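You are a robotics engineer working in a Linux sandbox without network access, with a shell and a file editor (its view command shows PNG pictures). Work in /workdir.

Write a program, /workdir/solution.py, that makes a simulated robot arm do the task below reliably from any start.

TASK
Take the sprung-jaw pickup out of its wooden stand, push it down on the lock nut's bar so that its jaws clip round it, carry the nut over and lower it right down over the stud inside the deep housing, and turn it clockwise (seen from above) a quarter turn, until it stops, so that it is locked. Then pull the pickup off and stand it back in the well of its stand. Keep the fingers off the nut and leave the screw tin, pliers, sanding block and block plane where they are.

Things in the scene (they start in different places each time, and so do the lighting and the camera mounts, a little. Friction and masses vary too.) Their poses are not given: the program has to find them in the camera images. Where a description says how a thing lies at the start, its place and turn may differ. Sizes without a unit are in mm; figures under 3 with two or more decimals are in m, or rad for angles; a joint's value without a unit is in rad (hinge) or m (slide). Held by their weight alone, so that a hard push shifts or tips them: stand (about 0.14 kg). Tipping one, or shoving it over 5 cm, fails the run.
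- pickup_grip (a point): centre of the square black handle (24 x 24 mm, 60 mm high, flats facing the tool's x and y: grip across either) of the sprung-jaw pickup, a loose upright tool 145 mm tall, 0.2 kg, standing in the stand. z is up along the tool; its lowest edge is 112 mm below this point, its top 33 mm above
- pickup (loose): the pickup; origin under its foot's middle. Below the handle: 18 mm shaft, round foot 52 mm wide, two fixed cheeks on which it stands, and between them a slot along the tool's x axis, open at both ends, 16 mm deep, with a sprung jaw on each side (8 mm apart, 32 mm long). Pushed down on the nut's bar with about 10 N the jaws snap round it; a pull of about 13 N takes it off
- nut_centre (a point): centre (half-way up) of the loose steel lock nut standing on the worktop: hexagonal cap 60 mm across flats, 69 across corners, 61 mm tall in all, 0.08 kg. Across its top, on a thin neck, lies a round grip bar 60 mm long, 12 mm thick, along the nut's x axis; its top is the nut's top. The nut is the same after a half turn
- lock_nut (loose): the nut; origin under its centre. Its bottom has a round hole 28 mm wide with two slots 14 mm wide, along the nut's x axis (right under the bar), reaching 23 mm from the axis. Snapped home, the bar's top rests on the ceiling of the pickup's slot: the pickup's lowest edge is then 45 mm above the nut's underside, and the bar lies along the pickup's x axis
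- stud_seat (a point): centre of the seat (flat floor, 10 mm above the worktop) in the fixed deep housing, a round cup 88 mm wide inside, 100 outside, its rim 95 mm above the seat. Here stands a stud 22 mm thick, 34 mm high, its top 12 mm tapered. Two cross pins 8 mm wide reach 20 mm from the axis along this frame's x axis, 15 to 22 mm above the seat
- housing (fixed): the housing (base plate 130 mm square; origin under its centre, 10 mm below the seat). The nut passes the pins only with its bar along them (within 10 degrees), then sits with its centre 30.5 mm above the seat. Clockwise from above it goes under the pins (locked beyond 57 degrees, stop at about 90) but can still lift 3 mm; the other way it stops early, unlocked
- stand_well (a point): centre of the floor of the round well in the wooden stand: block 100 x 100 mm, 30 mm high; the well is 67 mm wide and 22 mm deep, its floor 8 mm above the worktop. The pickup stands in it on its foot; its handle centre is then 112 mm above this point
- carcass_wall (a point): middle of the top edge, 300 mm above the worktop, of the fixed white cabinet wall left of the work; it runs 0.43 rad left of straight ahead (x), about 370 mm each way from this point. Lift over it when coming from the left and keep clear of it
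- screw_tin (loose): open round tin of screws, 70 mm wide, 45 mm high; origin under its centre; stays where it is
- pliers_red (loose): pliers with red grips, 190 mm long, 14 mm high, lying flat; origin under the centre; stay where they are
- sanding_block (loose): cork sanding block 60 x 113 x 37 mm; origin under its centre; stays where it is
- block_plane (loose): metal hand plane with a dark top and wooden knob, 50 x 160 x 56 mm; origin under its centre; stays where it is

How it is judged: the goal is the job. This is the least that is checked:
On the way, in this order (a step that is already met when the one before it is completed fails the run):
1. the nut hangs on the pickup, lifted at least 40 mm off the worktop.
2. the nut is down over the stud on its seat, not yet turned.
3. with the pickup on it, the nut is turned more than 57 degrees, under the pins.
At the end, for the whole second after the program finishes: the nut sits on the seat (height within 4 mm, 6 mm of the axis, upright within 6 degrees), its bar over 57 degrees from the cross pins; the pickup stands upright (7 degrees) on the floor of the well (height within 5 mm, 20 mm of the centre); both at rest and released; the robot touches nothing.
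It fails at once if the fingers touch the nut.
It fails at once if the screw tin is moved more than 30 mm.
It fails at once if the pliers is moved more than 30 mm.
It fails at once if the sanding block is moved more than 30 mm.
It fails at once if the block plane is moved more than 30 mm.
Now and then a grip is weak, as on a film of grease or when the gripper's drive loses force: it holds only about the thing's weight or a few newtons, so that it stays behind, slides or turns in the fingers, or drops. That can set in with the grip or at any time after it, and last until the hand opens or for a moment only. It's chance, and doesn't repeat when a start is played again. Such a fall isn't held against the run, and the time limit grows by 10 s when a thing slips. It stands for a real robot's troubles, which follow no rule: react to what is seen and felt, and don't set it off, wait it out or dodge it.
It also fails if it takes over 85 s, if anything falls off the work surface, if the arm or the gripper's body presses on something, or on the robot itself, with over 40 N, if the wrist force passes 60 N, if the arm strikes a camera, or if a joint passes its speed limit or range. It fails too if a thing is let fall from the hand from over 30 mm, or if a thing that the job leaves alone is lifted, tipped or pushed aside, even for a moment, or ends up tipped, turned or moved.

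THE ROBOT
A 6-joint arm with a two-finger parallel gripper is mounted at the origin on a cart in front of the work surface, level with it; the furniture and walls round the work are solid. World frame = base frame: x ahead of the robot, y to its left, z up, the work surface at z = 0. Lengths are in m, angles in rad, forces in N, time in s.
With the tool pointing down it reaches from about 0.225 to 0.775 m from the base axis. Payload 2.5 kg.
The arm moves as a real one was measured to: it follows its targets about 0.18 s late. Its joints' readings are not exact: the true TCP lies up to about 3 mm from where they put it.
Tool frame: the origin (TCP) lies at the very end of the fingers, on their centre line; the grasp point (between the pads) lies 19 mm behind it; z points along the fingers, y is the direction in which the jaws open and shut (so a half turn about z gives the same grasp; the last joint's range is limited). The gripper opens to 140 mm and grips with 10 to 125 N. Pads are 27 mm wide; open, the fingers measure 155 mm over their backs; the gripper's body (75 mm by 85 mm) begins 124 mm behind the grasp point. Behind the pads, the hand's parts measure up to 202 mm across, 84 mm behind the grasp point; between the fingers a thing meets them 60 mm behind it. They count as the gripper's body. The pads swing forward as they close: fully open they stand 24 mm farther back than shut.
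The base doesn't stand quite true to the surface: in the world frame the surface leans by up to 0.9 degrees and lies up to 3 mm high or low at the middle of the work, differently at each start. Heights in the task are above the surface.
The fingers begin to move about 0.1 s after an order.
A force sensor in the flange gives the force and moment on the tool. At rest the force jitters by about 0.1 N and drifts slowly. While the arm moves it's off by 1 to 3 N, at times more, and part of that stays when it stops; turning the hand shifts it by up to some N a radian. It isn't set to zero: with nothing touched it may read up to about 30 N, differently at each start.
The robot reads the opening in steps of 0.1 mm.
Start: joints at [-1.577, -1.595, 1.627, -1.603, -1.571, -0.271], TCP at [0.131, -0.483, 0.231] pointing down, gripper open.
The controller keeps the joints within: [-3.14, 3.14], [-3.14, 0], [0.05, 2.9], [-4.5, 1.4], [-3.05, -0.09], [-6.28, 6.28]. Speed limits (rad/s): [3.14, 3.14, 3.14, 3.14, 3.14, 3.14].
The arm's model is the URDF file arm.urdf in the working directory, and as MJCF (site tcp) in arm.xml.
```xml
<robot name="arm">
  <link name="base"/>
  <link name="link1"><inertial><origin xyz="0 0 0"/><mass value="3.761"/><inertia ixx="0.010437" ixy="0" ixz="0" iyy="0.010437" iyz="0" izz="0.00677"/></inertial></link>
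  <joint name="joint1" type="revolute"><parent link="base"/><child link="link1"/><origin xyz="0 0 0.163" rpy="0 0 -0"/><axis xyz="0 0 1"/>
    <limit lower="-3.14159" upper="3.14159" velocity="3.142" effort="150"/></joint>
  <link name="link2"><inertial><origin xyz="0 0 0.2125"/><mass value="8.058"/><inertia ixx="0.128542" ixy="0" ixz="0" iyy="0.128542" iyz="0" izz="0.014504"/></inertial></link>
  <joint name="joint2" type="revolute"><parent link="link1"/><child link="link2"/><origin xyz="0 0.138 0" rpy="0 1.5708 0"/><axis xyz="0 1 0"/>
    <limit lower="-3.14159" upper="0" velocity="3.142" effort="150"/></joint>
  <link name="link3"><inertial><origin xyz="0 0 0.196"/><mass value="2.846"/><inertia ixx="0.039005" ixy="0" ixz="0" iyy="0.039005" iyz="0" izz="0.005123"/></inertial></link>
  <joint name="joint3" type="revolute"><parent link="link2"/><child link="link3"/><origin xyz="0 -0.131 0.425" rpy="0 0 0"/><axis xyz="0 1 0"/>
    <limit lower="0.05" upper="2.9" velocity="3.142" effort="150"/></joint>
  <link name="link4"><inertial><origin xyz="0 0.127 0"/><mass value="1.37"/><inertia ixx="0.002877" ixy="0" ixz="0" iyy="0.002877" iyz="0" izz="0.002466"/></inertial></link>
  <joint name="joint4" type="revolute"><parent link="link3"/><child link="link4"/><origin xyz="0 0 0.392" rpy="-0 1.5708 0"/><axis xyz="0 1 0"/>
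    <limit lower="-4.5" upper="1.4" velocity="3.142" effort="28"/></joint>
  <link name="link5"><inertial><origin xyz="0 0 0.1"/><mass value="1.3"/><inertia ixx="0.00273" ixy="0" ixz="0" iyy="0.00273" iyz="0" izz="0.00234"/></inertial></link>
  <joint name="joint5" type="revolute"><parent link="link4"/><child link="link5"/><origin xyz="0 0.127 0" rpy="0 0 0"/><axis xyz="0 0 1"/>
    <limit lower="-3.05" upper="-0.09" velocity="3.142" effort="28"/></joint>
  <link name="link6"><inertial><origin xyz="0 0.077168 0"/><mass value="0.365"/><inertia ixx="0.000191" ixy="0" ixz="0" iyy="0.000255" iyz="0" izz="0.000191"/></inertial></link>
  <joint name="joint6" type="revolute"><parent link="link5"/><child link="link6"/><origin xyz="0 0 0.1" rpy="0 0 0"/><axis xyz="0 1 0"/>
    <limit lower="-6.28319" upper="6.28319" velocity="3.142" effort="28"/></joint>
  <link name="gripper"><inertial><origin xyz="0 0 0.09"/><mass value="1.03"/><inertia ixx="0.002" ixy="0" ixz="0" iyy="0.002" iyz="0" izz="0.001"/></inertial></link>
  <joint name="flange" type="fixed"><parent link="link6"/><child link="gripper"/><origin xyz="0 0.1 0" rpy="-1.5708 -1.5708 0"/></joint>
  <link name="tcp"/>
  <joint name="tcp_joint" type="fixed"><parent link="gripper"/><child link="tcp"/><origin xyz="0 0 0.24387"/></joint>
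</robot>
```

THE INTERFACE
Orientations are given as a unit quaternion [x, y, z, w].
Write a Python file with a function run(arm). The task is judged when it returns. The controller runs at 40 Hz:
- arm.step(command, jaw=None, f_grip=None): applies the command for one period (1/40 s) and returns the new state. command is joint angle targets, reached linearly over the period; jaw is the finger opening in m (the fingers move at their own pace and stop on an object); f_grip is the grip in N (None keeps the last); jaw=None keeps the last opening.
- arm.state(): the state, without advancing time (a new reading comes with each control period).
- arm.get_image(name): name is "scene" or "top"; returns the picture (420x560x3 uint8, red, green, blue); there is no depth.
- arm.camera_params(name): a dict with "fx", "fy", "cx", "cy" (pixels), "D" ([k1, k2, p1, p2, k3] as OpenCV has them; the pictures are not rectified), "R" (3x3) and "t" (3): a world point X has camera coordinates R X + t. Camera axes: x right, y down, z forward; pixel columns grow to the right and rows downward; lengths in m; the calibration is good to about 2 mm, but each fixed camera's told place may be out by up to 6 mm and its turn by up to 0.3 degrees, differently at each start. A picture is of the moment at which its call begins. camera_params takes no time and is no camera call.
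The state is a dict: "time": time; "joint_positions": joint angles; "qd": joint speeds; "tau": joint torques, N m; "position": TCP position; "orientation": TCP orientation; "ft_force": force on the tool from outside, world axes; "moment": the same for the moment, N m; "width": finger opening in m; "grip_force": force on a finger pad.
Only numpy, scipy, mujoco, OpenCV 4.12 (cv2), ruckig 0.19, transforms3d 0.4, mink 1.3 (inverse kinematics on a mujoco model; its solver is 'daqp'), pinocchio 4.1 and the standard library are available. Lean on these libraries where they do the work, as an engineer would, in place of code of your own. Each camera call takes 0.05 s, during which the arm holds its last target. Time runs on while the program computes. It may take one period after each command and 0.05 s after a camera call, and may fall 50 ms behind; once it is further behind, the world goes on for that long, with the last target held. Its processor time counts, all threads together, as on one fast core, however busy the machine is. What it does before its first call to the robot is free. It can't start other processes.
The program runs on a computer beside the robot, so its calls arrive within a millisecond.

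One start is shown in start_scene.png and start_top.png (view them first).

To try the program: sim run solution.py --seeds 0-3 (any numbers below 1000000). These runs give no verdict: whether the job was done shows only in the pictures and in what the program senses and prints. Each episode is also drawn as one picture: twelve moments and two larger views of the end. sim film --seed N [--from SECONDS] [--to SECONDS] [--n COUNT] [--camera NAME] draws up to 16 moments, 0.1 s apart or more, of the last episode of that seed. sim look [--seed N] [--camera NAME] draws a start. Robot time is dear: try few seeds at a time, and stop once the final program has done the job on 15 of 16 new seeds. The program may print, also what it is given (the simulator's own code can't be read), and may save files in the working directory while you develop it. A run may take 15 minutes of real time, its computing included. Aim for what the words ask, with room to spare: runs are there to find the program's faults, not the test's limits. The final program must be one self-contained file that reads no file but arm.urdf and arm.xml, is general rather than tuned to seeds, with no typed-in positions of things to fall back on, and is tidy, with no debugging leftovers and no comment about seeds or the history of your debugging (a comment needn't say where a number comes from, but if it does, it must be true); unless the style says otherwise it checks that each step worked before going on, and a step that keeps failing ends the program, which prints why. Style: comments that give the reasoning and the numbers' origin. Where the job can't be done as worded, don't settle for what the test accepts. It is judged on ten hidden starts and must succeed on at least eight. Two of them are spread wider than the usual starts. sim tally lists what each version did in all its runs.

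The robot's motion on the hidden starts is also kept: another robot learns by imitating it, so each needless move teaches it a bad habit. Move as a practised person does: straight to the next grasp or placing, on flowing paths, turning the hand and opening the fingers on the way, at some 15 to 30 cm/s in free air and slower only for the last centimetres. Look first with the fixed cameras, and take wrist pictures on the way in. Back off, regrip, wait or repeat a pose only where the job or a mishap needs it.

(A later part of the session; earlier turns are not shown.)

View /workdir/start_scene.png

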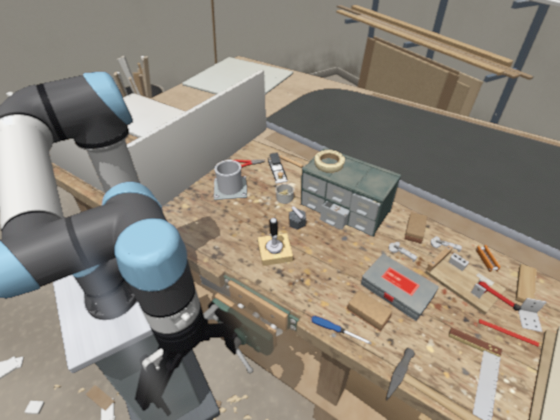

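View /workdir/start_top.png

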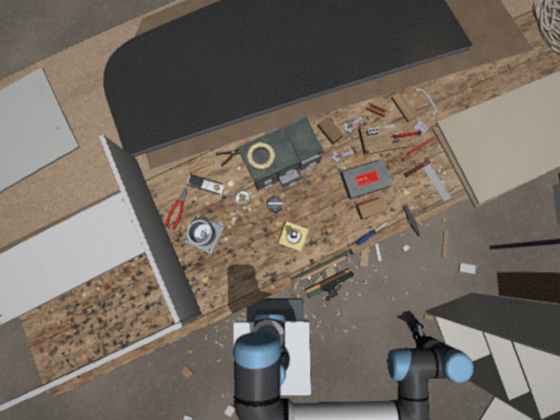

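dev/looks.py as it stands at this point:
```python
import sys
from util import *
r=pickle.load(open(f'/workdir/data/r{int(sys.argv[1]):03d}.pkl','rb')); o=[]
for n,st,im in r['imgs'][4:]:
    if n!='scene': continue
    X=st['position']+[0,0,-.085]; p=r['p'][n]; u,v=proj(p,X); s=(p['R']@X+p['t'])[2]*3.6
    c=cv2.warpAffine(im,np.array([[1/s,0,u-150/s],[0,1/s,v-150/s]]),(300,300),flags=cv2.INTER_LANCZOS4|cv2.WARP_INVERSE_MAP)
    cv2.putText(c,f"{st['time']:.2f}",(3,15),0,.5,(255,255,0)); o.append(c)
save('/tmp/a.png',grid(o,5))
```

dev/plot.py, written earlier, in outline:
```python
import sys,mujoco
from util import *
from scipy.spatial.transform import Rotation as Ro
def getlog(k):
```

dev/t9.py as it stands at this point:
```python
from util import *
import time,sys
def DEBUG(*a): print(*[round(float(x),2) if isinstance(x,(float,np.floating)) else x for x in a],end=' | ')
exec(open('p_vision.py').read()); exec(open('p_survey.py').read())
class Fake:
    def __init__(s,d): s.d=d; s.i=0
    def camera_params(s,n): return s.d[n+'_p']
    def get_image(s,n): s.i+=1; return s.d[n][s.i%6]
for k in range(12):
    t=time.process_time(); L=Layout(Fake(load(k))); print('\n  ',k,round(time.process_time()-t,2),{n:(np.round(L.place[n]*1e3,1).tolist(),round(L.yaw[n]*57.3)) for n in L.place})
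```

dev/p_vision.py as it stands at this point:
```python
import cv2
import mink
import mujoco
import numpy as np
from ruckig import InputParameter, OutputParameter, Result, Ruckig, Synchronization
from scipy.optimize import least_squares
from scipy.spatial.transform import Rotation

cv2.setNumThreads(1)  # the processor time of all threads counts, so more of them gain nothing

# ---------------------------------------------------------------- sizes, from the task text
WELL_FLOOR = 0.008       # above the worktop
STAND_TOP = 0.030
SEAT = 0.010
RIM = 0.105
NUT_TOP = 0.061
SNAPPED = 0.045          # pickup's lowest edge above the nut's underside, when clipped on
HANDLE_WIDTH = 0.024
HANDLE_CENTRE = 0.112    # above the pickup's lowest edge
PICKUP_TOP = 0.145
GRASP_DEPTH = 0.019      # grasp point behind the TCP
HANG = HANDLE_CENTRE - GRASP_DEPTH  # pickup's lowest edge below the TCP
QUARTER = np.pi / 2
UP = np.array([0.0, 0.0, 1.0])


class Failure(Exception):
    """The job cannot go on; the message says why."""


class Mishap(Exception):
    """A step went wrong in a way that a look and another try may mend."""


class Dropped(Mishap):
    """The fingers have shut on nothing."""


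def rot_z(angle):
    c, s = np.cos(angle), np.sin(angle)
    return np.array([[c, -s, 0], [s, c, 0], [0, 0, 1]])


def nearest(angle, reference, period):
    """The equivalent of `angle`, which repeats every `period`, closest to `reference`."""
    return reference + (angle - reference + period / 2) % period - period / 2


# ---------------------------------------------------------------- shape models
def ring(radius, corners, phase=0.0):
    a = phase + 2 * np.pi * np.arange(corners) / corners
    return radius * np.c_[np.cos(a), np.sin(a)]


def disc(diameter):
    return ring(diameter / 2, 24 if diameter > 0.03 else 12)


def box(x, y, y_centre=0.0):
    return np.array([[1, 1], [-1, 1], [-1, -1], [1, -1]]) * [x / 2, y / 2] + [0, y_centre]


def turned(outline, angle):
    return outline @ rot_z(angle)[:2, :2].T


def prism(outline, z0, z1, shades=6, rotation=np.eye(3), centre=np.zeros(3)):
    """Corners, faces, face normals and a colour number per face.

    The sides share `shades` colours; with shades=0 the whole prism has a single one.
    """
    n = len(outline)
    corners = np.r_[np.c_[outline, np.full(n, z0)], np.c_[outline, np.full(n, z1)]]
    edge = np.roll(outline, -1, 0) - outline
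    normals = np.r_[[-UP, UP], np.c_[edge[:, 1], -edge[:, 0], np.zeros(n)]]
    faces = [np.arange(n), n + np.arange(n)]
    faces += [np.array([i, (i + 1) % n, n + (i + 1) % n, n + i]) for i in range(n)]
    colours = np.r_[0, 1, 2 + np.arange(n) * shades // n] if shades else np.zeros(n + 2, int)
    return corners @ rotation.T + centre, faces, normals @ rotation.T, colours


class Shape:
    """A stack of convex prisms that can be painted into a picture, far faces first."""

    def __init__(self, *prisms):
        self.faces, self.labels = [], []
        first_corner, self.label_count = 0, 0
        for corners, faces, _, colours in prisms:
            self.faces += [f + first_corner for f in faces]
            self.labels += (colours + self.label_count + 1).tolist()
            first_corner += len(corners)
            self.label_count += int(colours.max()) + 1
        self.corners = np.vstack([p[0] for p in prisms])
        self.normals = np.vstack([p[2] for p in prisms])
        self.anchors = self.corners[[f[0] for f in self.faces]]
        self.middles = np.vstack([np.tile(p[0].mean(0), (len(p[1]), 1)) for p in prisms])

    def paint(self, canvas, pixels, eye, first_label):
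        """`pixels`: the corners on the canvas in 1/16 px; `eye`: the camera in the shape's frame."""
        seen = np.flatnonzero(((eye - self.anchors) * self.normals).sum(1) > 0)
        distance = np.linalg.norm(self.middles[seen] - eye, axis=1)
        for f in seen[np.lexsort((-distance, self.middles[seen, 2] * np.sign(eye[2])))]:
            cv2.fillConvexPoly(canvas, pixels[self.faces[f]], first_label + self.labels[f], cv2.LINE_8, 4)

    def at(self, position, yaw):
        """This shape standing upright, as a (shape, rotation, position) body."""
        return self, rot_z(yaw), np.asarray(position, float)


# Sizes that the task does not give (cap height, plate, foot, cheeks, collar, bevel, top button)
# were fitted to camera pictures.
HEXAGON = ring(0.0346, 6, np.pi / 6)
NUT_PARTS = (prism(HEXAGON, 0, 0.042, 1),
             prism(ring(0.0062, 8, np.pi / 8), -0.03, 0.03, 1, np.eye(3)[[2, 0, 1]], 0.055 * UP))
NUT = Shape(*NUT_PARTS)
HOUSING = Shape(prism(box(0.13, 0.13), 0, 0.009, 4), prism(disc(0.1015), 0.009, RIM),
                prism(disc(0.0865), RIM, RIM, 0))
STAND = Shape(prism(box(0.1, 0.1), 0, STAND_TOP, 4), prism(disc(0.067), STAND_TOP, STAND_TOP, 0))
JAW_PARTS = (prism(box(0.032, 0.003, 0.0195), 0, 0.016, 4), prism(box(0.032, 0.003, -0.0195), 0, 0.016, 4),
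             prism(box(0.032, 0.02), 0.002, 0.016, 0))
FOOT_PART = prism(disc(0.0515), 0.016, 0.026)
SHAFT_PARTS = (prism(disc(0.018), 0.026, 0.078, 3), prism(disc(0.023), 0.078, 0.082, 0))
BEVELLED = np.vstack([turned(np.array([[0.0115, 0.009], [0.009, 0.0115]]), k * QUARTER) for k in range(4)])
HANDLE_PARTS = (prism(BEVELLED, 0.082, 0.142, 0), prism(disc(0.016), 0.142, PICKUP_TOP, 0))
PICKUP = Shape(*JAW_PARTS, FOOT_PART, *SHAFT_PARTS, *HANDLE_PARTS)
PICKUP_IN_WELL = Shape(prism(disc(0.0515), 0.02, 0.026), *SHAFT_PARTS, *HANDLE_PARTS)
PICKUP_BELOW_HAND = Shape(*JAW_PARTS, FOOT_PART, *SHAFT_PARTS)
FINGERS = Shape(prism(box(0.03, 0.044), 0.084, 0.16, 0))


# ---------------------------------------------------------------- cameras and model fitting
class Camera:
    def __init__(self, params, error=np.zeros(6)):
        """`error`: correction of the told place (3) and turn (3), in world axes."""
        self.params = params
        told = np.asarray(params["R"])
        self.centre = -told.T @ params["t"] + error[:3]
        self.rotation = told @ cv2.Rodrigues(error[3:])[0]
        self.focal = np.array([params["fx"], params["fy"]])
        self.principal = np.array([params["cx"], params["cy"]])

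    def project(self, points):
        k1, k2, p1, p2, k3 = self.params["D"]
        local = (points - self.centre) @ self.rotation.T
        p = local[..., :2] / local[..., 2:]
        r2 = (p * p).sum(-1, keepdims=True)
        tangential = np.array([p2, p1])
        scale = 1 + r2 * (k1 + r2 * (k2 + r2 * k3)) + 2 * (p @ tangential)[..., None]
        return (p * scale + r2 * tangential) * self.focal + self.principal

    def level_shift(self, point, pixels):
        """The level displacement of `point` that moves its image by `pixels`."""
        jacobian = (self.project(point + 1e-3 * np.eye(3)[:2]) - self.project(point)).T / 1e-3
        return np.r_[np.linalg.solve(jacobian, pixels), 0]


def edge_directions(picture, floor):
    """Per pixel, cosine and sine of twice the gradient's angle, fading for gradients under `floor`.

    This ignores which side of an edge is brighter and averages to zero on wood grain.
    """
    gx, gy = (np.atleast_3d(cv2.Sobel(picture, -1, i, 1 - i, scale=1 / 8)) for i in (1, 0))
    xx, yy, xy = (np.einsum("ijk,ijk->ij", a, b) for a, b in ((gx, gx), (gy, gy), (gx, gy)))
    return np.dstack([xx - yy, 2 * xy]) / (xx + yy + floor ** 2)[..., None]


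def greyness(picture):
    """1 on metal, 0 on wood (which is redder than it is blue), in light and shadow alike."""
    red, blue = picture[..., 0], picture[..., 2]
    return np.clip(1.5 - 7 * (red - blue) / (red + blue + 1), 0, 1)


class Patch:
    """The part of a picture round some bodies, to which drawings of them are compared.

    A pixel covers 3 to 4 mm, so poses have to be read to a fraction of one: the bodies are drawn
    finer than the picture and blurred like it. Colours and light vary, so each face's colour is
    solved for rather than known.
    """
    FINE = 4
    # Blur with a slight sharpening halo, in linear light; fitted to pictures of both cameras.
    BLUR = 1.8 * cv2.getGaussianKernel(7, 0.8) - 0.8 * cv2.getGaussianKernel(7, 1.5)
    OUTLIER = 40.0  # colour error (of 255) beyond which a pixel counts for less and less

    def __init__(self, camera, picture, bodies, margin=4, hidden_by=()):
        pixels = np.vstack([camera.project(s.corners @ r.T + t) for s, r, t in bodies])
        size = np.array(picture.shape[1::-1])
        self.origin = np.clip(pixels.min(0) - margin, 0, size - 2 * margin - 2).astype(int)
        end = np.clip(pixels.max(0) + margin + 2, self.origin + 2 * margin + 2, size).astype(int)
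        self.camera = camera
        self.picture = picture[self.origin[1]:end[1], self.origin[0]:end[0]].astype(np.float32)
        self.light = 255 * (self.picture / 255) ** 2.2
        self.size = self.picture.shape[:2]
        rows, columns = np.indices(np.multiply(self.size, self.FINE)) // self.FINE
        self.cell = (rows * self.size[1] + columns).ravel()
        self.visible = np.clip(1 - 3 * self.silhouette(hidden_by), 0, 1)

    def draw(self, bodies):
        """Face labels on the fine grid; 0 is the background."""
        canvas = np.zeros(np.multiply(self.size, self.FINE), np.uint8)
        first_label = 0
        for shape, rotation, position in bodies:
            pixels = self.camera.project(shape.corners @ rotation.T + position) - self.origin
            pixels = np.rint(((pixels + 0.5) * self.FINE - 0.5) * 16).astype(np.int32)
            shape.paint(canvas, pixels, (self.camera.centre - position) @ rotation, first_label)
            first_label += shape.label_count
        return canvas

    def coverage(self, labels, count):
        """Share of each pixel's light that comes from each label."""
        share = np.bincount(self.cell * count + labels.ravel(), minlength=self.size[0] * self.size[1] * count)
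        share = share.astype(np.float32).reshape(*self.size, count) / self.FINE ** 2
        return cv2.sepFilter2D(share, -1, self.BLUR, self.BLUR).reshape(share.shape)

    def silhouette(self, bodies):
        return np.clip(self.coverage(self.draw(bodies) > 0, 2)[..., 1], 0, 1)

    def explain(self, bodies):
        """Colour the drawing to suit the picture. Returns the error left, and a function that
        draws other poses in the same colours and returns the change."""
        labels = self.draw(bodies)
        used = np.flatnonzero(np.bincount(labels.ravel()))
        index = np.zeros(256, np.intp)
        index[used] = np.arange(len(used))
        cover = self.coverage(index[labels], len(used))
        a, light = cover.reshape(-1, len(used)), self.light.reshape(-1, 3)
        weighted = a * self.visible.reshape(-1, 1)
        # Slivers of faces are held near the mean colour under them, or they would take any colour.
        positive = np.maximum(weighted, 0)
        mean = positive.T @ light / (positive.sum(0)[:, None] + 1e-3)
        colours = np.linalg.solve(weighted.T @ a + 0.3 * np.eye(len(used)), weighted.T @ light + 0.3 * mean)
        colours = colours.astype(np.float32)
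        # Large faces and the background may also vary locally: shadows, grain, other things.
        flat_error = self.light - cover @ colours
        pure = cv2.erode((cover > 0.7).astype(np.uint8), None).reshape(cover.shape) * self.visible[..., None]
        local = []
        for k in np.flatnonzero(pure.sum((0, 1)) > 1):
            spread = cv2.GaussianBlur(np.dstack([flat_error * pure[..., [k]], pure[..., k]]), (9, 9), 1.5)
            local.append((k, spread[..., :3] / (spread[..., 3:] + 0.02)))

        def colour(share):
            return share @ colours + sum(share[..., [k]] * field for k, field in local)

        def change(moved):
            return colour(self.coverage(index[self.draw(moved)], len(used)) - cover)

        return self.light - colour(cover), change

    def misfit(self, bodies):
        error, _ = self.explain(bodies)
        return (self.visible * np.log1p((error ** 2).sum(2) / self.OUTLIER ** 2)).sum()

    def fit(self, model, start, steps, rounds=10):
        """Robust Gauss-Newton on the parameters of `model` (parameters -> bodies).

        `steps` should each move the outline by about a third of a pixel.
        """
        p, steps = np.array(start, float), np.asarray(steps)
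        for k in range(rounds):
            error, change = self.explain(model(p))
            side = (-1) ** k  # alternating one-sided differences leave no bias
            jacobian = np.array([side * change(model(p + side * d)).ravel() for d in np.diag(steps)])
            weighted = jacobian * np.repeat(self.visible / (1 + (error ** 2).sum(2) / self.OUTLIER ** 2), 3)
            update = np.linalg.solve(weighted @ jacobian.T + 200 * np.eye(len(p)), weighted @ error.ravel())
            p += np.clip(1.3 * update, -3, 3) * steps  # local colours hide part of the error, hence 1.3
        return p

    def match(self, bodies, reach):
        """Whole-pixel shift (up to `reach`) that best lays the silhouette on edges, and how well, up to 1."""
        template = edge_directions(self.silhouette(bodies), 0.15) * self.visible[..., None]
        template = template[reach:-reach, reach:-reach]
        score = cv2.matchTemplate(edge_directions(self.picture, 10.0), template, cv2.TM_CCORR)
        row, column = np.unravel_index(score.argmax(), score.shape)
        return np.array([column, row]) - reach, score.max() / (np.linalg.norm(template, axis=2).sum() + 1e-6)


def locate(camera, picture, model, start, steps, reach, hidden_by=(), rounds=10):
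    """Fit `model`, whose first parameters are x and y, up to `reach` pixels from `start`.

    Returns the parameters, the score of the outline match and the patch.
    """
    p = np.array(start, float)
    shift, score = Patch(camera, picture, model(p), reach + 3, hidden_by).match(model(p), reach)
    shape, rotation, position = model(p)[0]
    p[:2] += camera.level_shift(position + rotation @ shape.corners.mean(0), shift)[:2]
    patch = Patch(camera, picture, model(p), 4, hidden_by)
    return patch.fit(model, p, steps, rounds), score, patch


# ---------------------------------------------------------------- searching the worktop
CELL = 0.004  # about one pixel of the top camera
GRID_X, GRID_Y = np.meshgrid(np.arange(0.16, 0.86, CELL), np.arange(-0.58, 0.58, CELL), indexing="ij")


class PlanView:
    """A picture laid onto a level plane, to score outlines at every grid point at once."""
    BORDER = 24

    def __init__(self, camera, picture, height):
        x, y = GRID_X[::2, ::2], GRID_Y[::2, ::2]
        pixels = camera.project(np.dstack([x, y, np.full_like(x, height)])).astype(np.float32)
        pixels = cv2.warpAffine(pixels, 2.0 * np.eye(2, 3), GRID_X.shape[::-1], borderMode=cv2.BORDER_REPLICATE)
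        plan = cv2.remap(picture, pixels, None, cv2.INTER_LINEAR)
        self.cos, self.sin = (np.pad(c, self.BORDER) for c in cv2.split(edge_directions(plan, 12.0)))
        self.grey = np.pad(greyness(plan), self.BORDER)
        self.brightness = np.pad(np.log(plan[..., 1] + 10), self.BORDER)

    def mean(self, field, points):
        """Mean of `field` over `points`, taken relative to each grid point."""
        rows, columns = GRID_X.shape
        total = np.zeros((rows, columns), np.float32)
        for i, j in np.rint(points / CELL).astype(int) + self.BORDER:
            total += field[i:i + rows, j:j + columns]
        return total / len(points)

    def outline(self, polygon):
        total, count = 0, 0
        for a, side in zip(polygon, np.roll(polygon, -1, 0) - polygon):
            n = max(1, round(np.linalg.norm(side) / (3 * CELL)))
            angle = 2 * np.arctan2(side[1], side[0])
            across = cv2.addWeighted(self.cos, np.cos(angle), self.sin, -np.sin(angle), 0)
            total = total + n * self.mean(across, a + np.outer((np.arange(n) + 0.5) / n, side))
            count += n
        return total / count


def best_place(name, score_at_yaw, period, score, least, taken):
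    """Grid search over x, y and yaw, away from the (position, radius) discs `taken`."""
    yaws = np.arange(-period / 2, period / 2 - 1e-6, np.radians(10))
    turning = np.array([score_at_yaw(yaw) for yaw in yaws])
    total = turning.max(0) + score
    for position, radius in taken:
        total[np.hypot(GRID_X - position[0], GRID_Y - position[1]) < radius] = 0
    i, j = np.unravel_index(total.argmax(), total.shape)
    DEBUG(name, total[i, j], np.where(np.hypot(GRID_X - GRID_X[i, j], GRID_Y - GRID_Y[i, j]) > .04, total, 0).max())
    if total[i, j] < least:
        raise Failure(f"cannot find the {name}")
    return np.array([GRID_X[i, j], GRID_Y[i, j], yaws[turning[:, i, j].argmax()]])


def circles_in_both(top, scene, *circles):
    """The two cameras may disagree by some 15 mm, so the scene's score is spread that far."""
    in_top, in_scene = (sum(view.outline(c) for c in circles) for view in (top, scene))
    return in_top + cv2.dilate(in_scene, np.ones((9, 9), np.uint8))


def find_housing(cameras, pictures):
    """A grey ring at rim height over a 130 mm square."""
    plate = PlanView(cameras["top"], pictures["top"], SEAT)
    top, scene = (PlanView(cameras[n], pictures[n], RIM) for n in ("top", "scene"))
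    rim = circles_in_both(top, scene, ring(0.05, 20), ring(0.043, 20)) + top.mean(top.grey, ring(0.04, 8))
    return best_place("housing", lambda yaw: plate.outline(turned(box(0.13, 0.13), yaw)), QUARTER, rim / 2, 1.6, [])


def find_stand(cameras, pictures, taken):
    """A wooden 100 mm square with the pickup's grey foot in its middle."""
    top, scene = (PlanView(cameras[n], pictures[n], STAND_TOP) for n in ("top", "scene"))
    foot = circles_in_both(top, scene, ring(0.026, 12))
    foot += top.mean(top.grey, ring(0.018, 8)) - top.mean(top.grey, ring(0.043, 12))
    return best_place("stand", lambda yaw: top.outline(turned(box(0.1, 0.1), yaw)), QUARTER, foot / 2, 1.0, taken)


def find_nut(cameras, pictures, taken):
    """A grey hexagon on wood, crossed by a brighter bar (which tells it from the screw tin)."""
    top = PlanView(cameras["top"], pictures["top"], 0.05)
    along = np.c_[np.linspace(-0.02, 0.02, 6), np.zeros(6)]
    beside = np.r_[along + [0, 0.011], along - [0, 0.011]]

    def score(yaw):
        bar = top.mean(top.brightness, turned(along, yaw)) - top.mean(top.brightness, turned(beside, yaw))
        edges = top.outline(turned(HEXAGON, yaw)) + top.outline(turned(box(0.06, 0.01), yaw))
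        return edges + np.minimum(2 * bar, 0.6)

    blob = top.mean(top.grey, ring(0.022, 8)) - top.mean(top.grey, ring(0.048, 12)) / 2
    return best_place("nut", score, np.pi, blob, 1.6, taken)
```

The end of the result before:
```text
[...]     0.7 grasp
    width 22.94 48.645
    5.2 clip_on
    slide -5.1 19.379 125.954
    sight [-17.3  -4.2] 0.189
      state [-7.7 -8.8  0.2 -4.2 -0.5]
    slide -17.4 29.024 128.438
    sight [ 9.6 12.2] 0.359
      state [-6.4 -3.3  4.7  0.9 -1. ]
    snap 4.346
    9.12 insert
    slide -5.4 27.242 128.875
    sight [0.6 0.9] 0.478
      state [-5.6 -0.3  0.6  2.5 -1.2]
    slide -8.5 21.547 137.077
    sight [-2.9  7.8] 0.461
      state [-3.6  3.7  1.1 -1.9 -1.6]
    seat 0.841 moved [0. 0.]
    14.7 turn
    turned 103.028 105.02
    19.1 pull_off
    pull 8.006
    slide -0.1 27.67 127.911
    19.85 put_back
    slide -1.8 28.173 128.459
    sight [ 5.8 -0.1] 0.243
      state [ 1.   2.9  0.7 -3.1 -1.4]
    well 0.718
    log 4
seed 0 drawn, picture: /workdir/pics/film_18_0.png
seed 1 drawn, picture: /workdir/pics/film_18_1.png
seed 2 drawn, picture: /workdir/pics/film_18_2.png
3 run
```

```bash
cd /workdir/dev; python3 plot.py 3 14.4 20.5; cp /tmp/p.png /tmp/p1.png; python3 plot.py 2 13.5 19.5; for k in 3 4; do python3 looks.py $k; cp /tmp/a.png /tmp/a$k.png; done; python3 -c "
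import cv2,numpy as np; cv2.imwrite('/tmp/a.png',np.vstack([cv2.imread(f'/tmp/a{k}.png') for k in (3,4)]))"
```

View /tmp/p1.png

View /tmp/p.png

View /tmp/a.png

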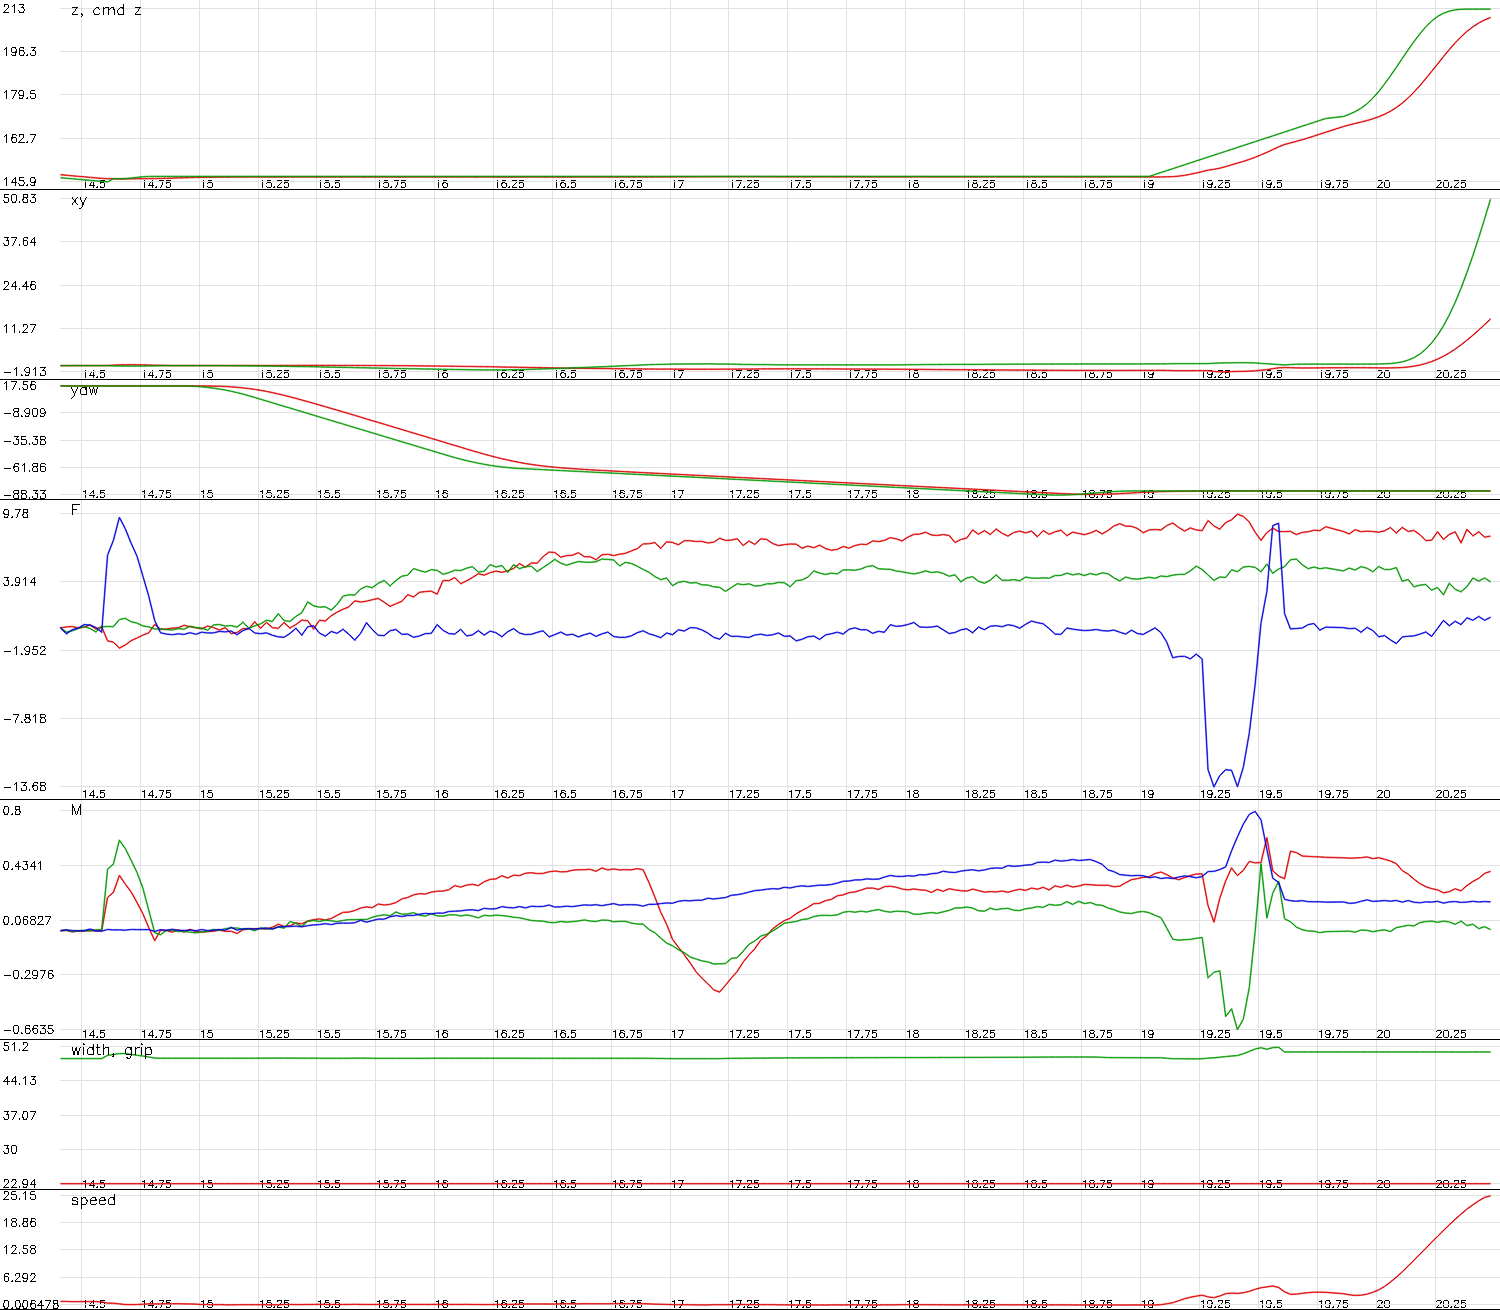

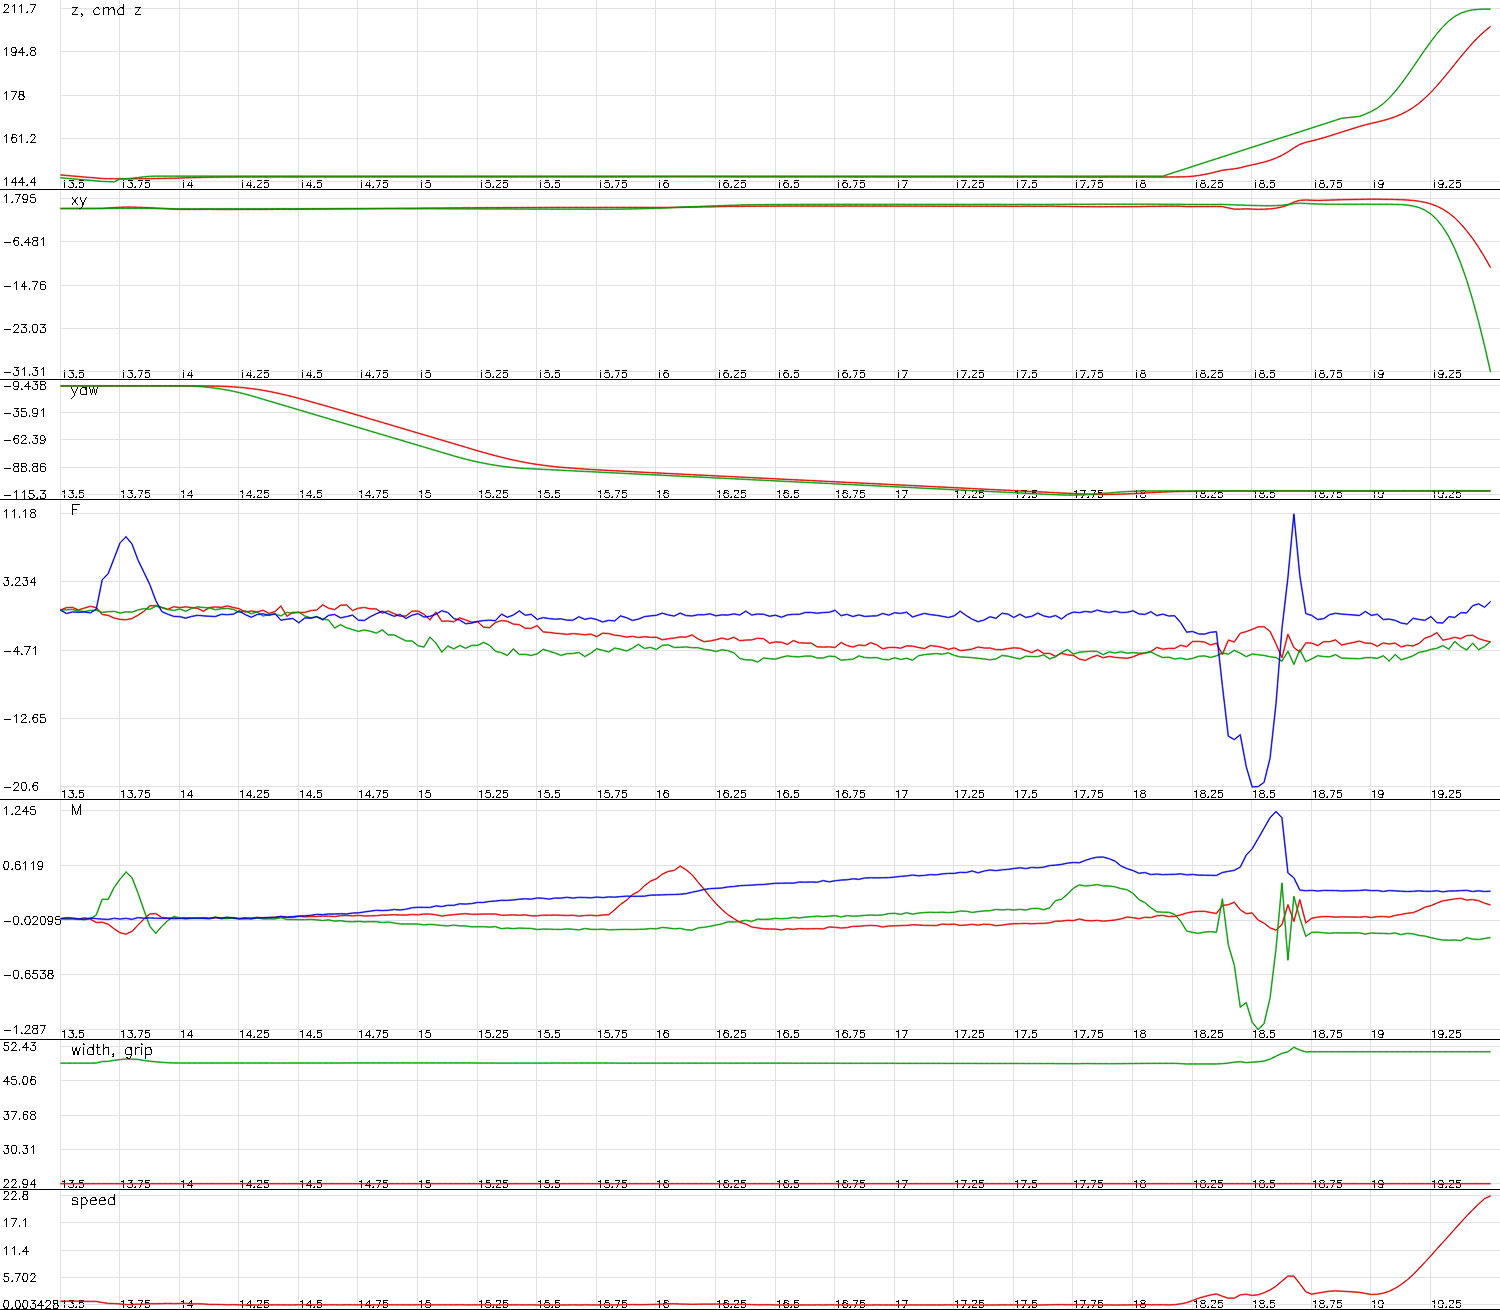

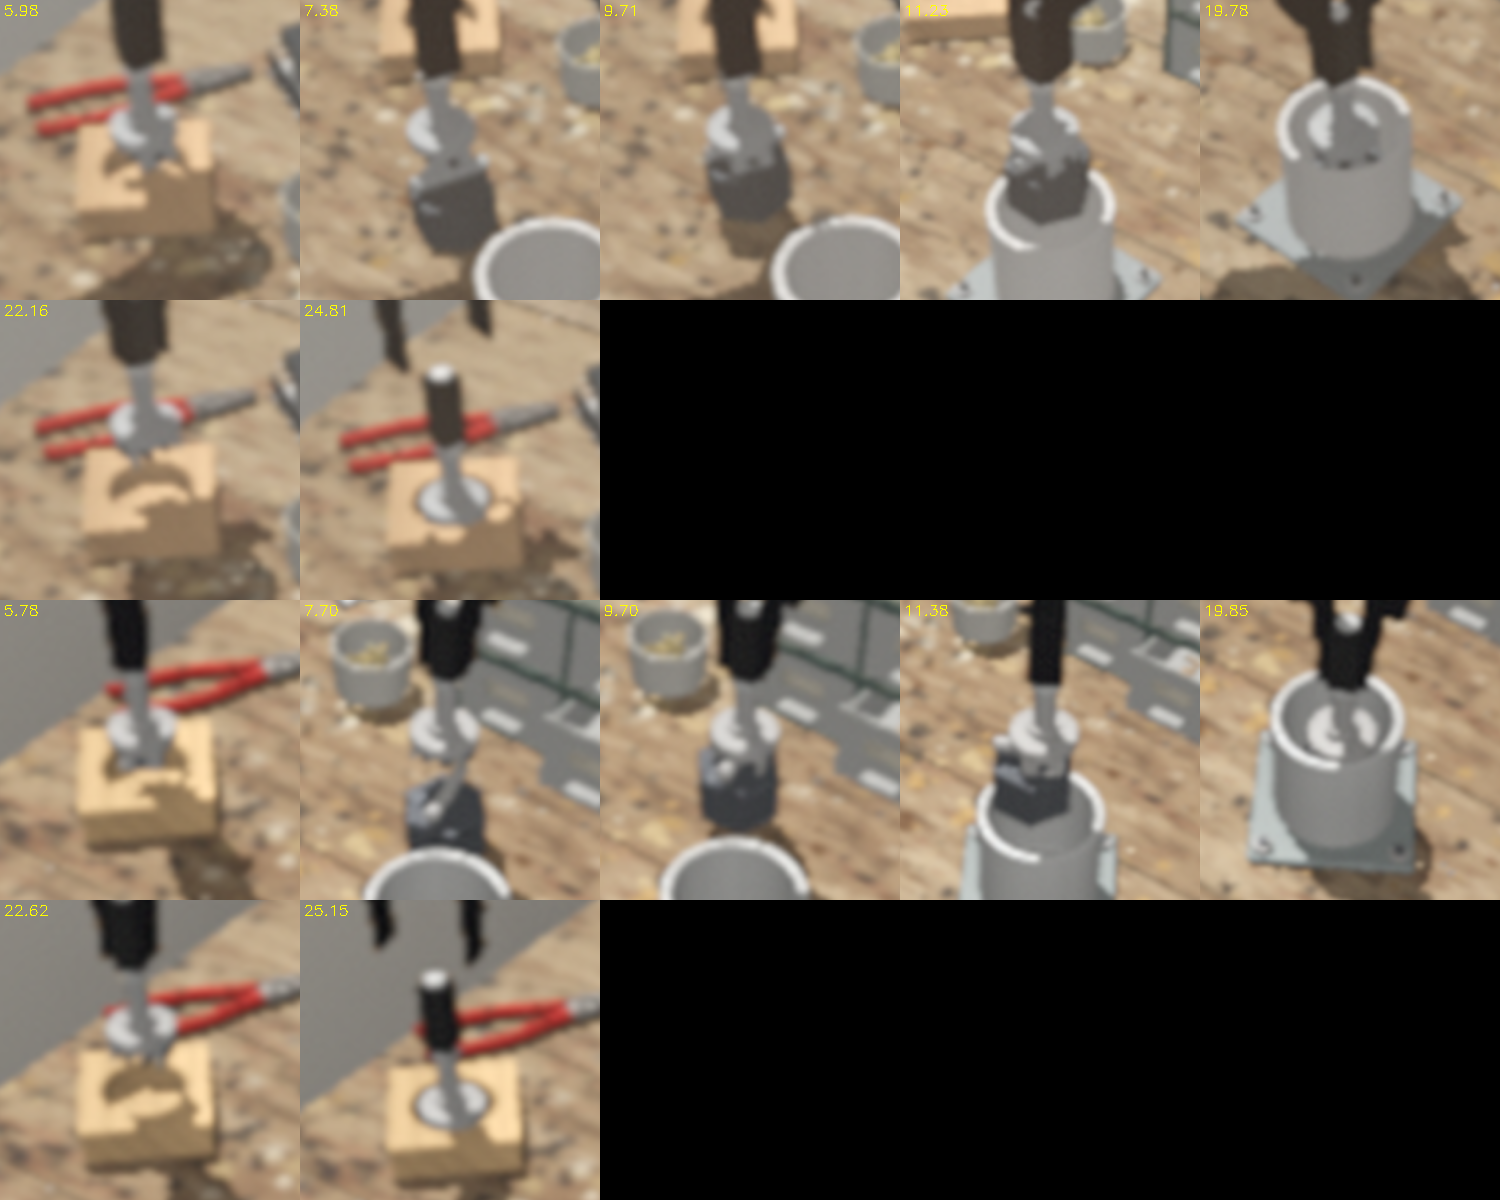

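```bash
cd /workdir/dev; export OPENBLAS_NUM_THREADS=1; cat > p_held.py <<'E'


def match_held(camera, picture, background, foot, yaw, with_nut):
    """Where the held pickup shows, within 4 pixels of `foot` or slid down from there by up to 70 mm.

    Outlines alone are fooled by the clutter behind, so colour counts too: black where the handle
    should be, and grey that was not there at the start where the metal should be.
    Returns the shift in pixels and a score (about 1 for a good match).
    """
    handle, metal = [HANDLE.at(foot, yaw)], [PICKUP_BELOW_HAND.at(foot, yaw)]
    nut = [NUT.at(foot - SNAPPED * UP, yaw)] if with_nut else []
    bodies = nut + metal + handle
    patch = Patch(camera, picture, bodies + [(s, r, t - 0.07 * UP) for s, r, t in bodies], 7)
    before = patch.cut(background)
    warmth, warmth_before = (redness(p) for p in (patch.picture, before))
    green = patch.picture[..., 1]
    black = np.clip(1.5 - (green - np.percentile(green, 2)) / 30, 0, 1)
    grey = np.clip(1.5 - 8 * np.maximum(warmth, 0.0), 0, 1)
    new_grey = grey * np.clip((warmth_before - warmth) / 0.1, 0, 1) - (1 - grey)
    on_handle = patch.silhouette(handle)
    on_pickup, on_all = patch.silhouette(metal + handle), patch.silhouette(bodies)
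    on_metal = on_pickup - on_handle
    outline = edge_directions(on_all, 0.15) * (1 - cv2.dilate(on_handle, np.ones((5, 5))))[..., None]
    features = np.dstack([new_grey, black, edge_directions(patch.picture, 10.0)])
    template = np.dstack([(on_all - on_handle) / (on_all - on_handle).sum(),
                          0.5 * (on_handle / on_handle.sum() - 2 * on_metal / on_metal.sum()),
                          outline / np.linalg.norm(outline, axis=2).sum()])
    x, y, w, h = cv2.boundingRect((on_all > 0.02).astype(np.uint8))
    score = cv2.matchTemplate(features.astype(np.float32), template[y:y + h, x:x + w].astype(np.float32), cv2.TM_CCORR)
    row, column = np.unravel_index(score.argmax(), score.shape)
    return np.array([column - x, row - y]), score.max(), score, (x, y)
E
python3 - <<'E'
s=open('p_vision.py').read()
s=s.replace('''        self.camera = camera
        self.picture = picture[self.origin[1]:end[1], self.origin[0]:end[0]].astype(np.float32)
''','''        self.camera = camera
        self.window = np.s_[self.origin[1]:end[1], self.origin[0]:end[0]]
        self.picture = self.cut(picture)
''')
s=s.replace('''    def draw(self, bodies):''','''    def cut(self, picture):
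        return picture[self.window].astype(np.float32)

    def draw(self, bodies):''')
s=s.replace('''def greyness(picture):
    """1 on metal, 0 on wood (which is redder than it is blue), in light and shadow alike."""
    red, blue = picture[..., 0], picture[..., 2]
    return np.clip(1.5 - 7 * (red - blue) / (red + blue + 1), 0, 1)
''','''def redness(picture):
    """About 0.2 on wood and 0 on metal, in light and shadow alike."""
    red, blue = picture[..., 0], picture[..., 2]
    return (red - blue) / (red + blue + 1)


def greyness(picture):
    return np.clip(1.5 - 7 * redness(picture), 0, 1)
''')
s=s.replace("FINGERS = Shape","HANDLE = Shape(prism(BEVELLED, 0.082, 0.11, 0))\nFINGERS = Shape")
s=s.replace("self.light = 255 * (self.picture / 255) ** 2.2","self.light = cv2.transform(255 * (self.picture / 255) ** 2.2, self.EMPHASIS)")
s=s.replace("    OUTLIER = ","    EMPHASIS = np.eye(3)\n    OUTLIER = ")
open('p_vision.py','w').write(s)
E
cat > t14.py <<'E'
from plot import *
import time
def DEBUG(*a): pass
exec(open('p_vision.py').read()); exec(open('p_survey.py').read()); exec(open('p_held.py').read())
np.set_printoptions(suppress=True,precision=1,linewidth=220)
def emph(l,c): m=np.full((3,3),1/3); return l*m+c*(np.eye(3)-m)
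for k in map(int,sys.argv[1:]):
    r,L=getlog(k)
    class Fake:
        i=0
        def camera_params(s,n): return r['p'][n]
        def get_image(s,n): s.i+=1; return r['imgs'][s.i-1][2]
    Patch.EMPHASIS=np.eye(3)
    lay=Layout(Fake()); cam=lay.cameras['scene']; bg=r['imgs'][3][2]; print('log',k)
    for i,(n,st,im) in enumerate(r['imgs'][4:10]):
        nut=i in(2,3); y=np.interp(st['time'],L['t'],L['yaw']); tcp=st['position']; foot=tcp+[0,0,-HANG]
        sh,sc,S,(x0,y0)=match_held(cam,im,bg,foot,y,nut)
        S2=S.copy(); cv2.circle(S2,(int(sh[0]+x0),int(sh[1]+y0)),2,-9,-1)
        p0=foot[:2]+cam.level_shift(foot,sh)[:2]; out=[]
        for e in ((1,1),(.5,2),(.3,3)):
            Patch.EMPHASIS=emph(*e); mf=[]
            for slot in (0,QUARTER):
                model=lambda p:([NUT.at([*p[:2],foot[2]-SNAPPED],y)] if nut else [])+[PICKUP_BELOW_HAND.at([*p[:2],foot[2]],y+slot)]
                pa=Patch(cam,im,model(p0),4,[FINGERS.at(foot,y)]); p=pa.fit(model,p0,[.001,.001],6); mf.append(pa.misfit(model(p)))
                if not slot: out.append((p-tcp[:2])*1e3)
            out.append(f'({mf[1]-mf[0]:4.0f})')
        print(i,f'{y*57.3:4.0f}',sh,f'{sc:.2f} {S2.max():.2f}',*out)
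E
python3 t14.py 2 3 4
```

```text
log 2
0   15 [-1 -1] 1.10 0.80 [-1.7  3.1] (   3) [-2.   2.2] (  -1) [-2.1  2.2] (  -0)
1  -36 [-1 -1] 1.14 0.94 [-2.7  3.5] (  10) [-2.2  3.9] (   0) [-0.5  5.6] (   3)
2  -37 [-1 -1] 1.05 0.91 [-1.2  4.9] ( -10) [-0.6  4.5] (  -1) [-1.1  3.6] (  -2)
3  -10 [ 0 -1] 1.52 1.24 [0.8 5. ] (  -7) [0.9 5. ] (  -2) [0.8 4.6] (  -1)
4 -111 [ 0 -3] 0.94 0.78 [ 9.3 22.3] (   2) [ 9.2 21.6] (   5) [11.1 24. ] (  -2)
5 -111 [-1 -2] 1.35 0.89 [1.6 8. ] (  -6) [-0.4  5.2] (  11) [-0.4  5.2] (  20)
log 3
0   -0 [ 0 -1] 1.06 0.74 [1.  1.6] (  13) [0.7 0.9] (  16) [0.7 0.8] (  26)
1  -10 [-1  0] 1.57 1.29 [-2.8  1.6] (  -4) [-2.6  1.7] (  -1) [-2.5  1.7] (  -1)
2  -10 [-1 -1] 1.25 1.03 [-1.4  2.3] (   3) [-1.8  1.5] (   1) [-1.6  1.7] (  -1)
3   17 [0 0] 1.42 1.18 [-1.2 -0.1] (   7) [-1.8 -0.3] (   2) [-1.9 -0.3] (   2)
4  -84 [-1 -2] 0.89 0.75 [-0.2  3.7] (   0) [0.1 4.2] (   0) [0.2 4.3] (  -0)
5  -84 [ 0 -2] 1.34 0.94 [4.5 8.3] (  19) [3.2 6. ] (   6) [2.9 4.1] (  13)
log 4
0  -30 [ 0 -1] 0.89 0.52 [0.4 1.4] (  -6) [0.6 1.5] (   1) [0.7 1.9] (  -3)
1   32 [ 0 -1] 1.67 1.36 [-0.9  1.5] (   5) [-0.9  0.2] (   5) [-0.6 -0.2] (   7)
2   33 [-1  0] 1.36 1.21 [-1.8  1.4] (  24) [-3.   0.6] (   4) [-4.9 -1.5] (   2)
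3  -34 [-2 -1] 0.97 0.87 [-3.   5.2] ( -21) [-4.8  4.9] (  -5) [-4.4  6.4] (  -0)
4 -137 [-1 -1] 0.81 0.68 [-2.   1.8] (  10) [-2.1  1.4] (   2) [-2.2  1.3] (   0)
5 -137 [-1 -2] 1.10 0.86 [3.5 8.7] (  23) [1.7 5.3] (  15) [1.2 6. ] (  30)
```

```bash
cd /workdir/dev; export OPENBLAS_NUM_THREADS=1; cat > t15.py <<'E'
from plot import *
def DEBUG(*a): pass
exec(open('p_vision.py').read()); exec(open('p_survey.py').read()); exec(open('p_held.py').read())
np.set_printoptions(suppress=True,precision=1,linewidth=220)
def emph(l,c): m=np.full((3,3),1/3); return l*m+c*(np.eye(3)-m)
SH=Shape(*JAW_PARTS,FOOT_PART,*SHAFT_PARTS); SH.labels[:18]=[1]*18
o=[];o2=[]
for k in map(int,sys.argv[1:]):
    r,L=getlog(k)
    class Fake:
        i=0
        def camera_params(s,n): return r['p'][n]
        def get_image(s,n): s.i+=1; return r['imgs'][s.i-1][2]
    Patch.EMPHASIS=np.eye(3)
    lay=Layout(Fake()); cam=lay.cameras['scene']; bg=r['imgs'][3][2]
    for i,(n,st,im) in enumerate(r['imgs'][4:10]):
        if i not in(0,5): continue
        y=np.interp(st['time'],L['t'],L['yaw']); tcp=st['position']; foot=tcp+[0,0,-HANG]
        sh,sc,S,(x0,y0)=match_held(cam,im,bg,foot,y,False)
        p0=foot[:2]+cam.level_shift(foot,sh)[:2]; out=[]
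        for e in ((1,1),(.5,2),(.3,3)):
            Patch.EMPHASIS=emph(*e); mf=[]
            M=[lambda p,slot=slot:[SH.at([*p[:2],foot[2]],y+slot)] for slot in(0,QUARTER)]
            pa=Patch(cam,im,M[0](p0),4,[FINGERS.at(foot,y)]); p=np.mean([pa.fit(m,p0,[.001,.001],6) for m in M],0)
            D=np.abs(pa.silhouette(M[0](p))-pa.silhouette(M[1](p)))
            E=[(np.minimum(3*D,1)*(pa.explain(m(p))[0]**2).sum(2)).sum() for m in M]
            out.append(f'{np.log(E[1]/E[0]):5.2f} {pa.misfit(M[1](p))-pa.misfit(M[0](p)):4.0f} |')
        print(k,i,f'{y*57.3:4.0f}',f'{(D**2).sum():.1f}',*out); o.append(overlay(pa,M[0](p),250,300)); o2.append(overlay(pa,[],250,300))
save('/tmp/a.png',grid(o+o2,6))
E
python3 t15.py 2 3 4
```

View /tmp/a.png

```text
2 0   15 20.4  0.55    8 |  0.28    4 |  0.36    9 |
2 5 -111 18.6 -0.15   -5 |  0.37    7 |  0.35   12 |
3 0   -0 11.5  0.70   15 |  1.05   24 |  1.43   35 |
3 5  -84 12.1  1.06   29 |  0.95   22 |  0.85   23 |
4 0  -30 10.9  0.25    0 |  0.30    0 |  0.43   -1 |
4 5 -137 12.1  1.80   31 |  1.56   24 |  1.84   39 |
```

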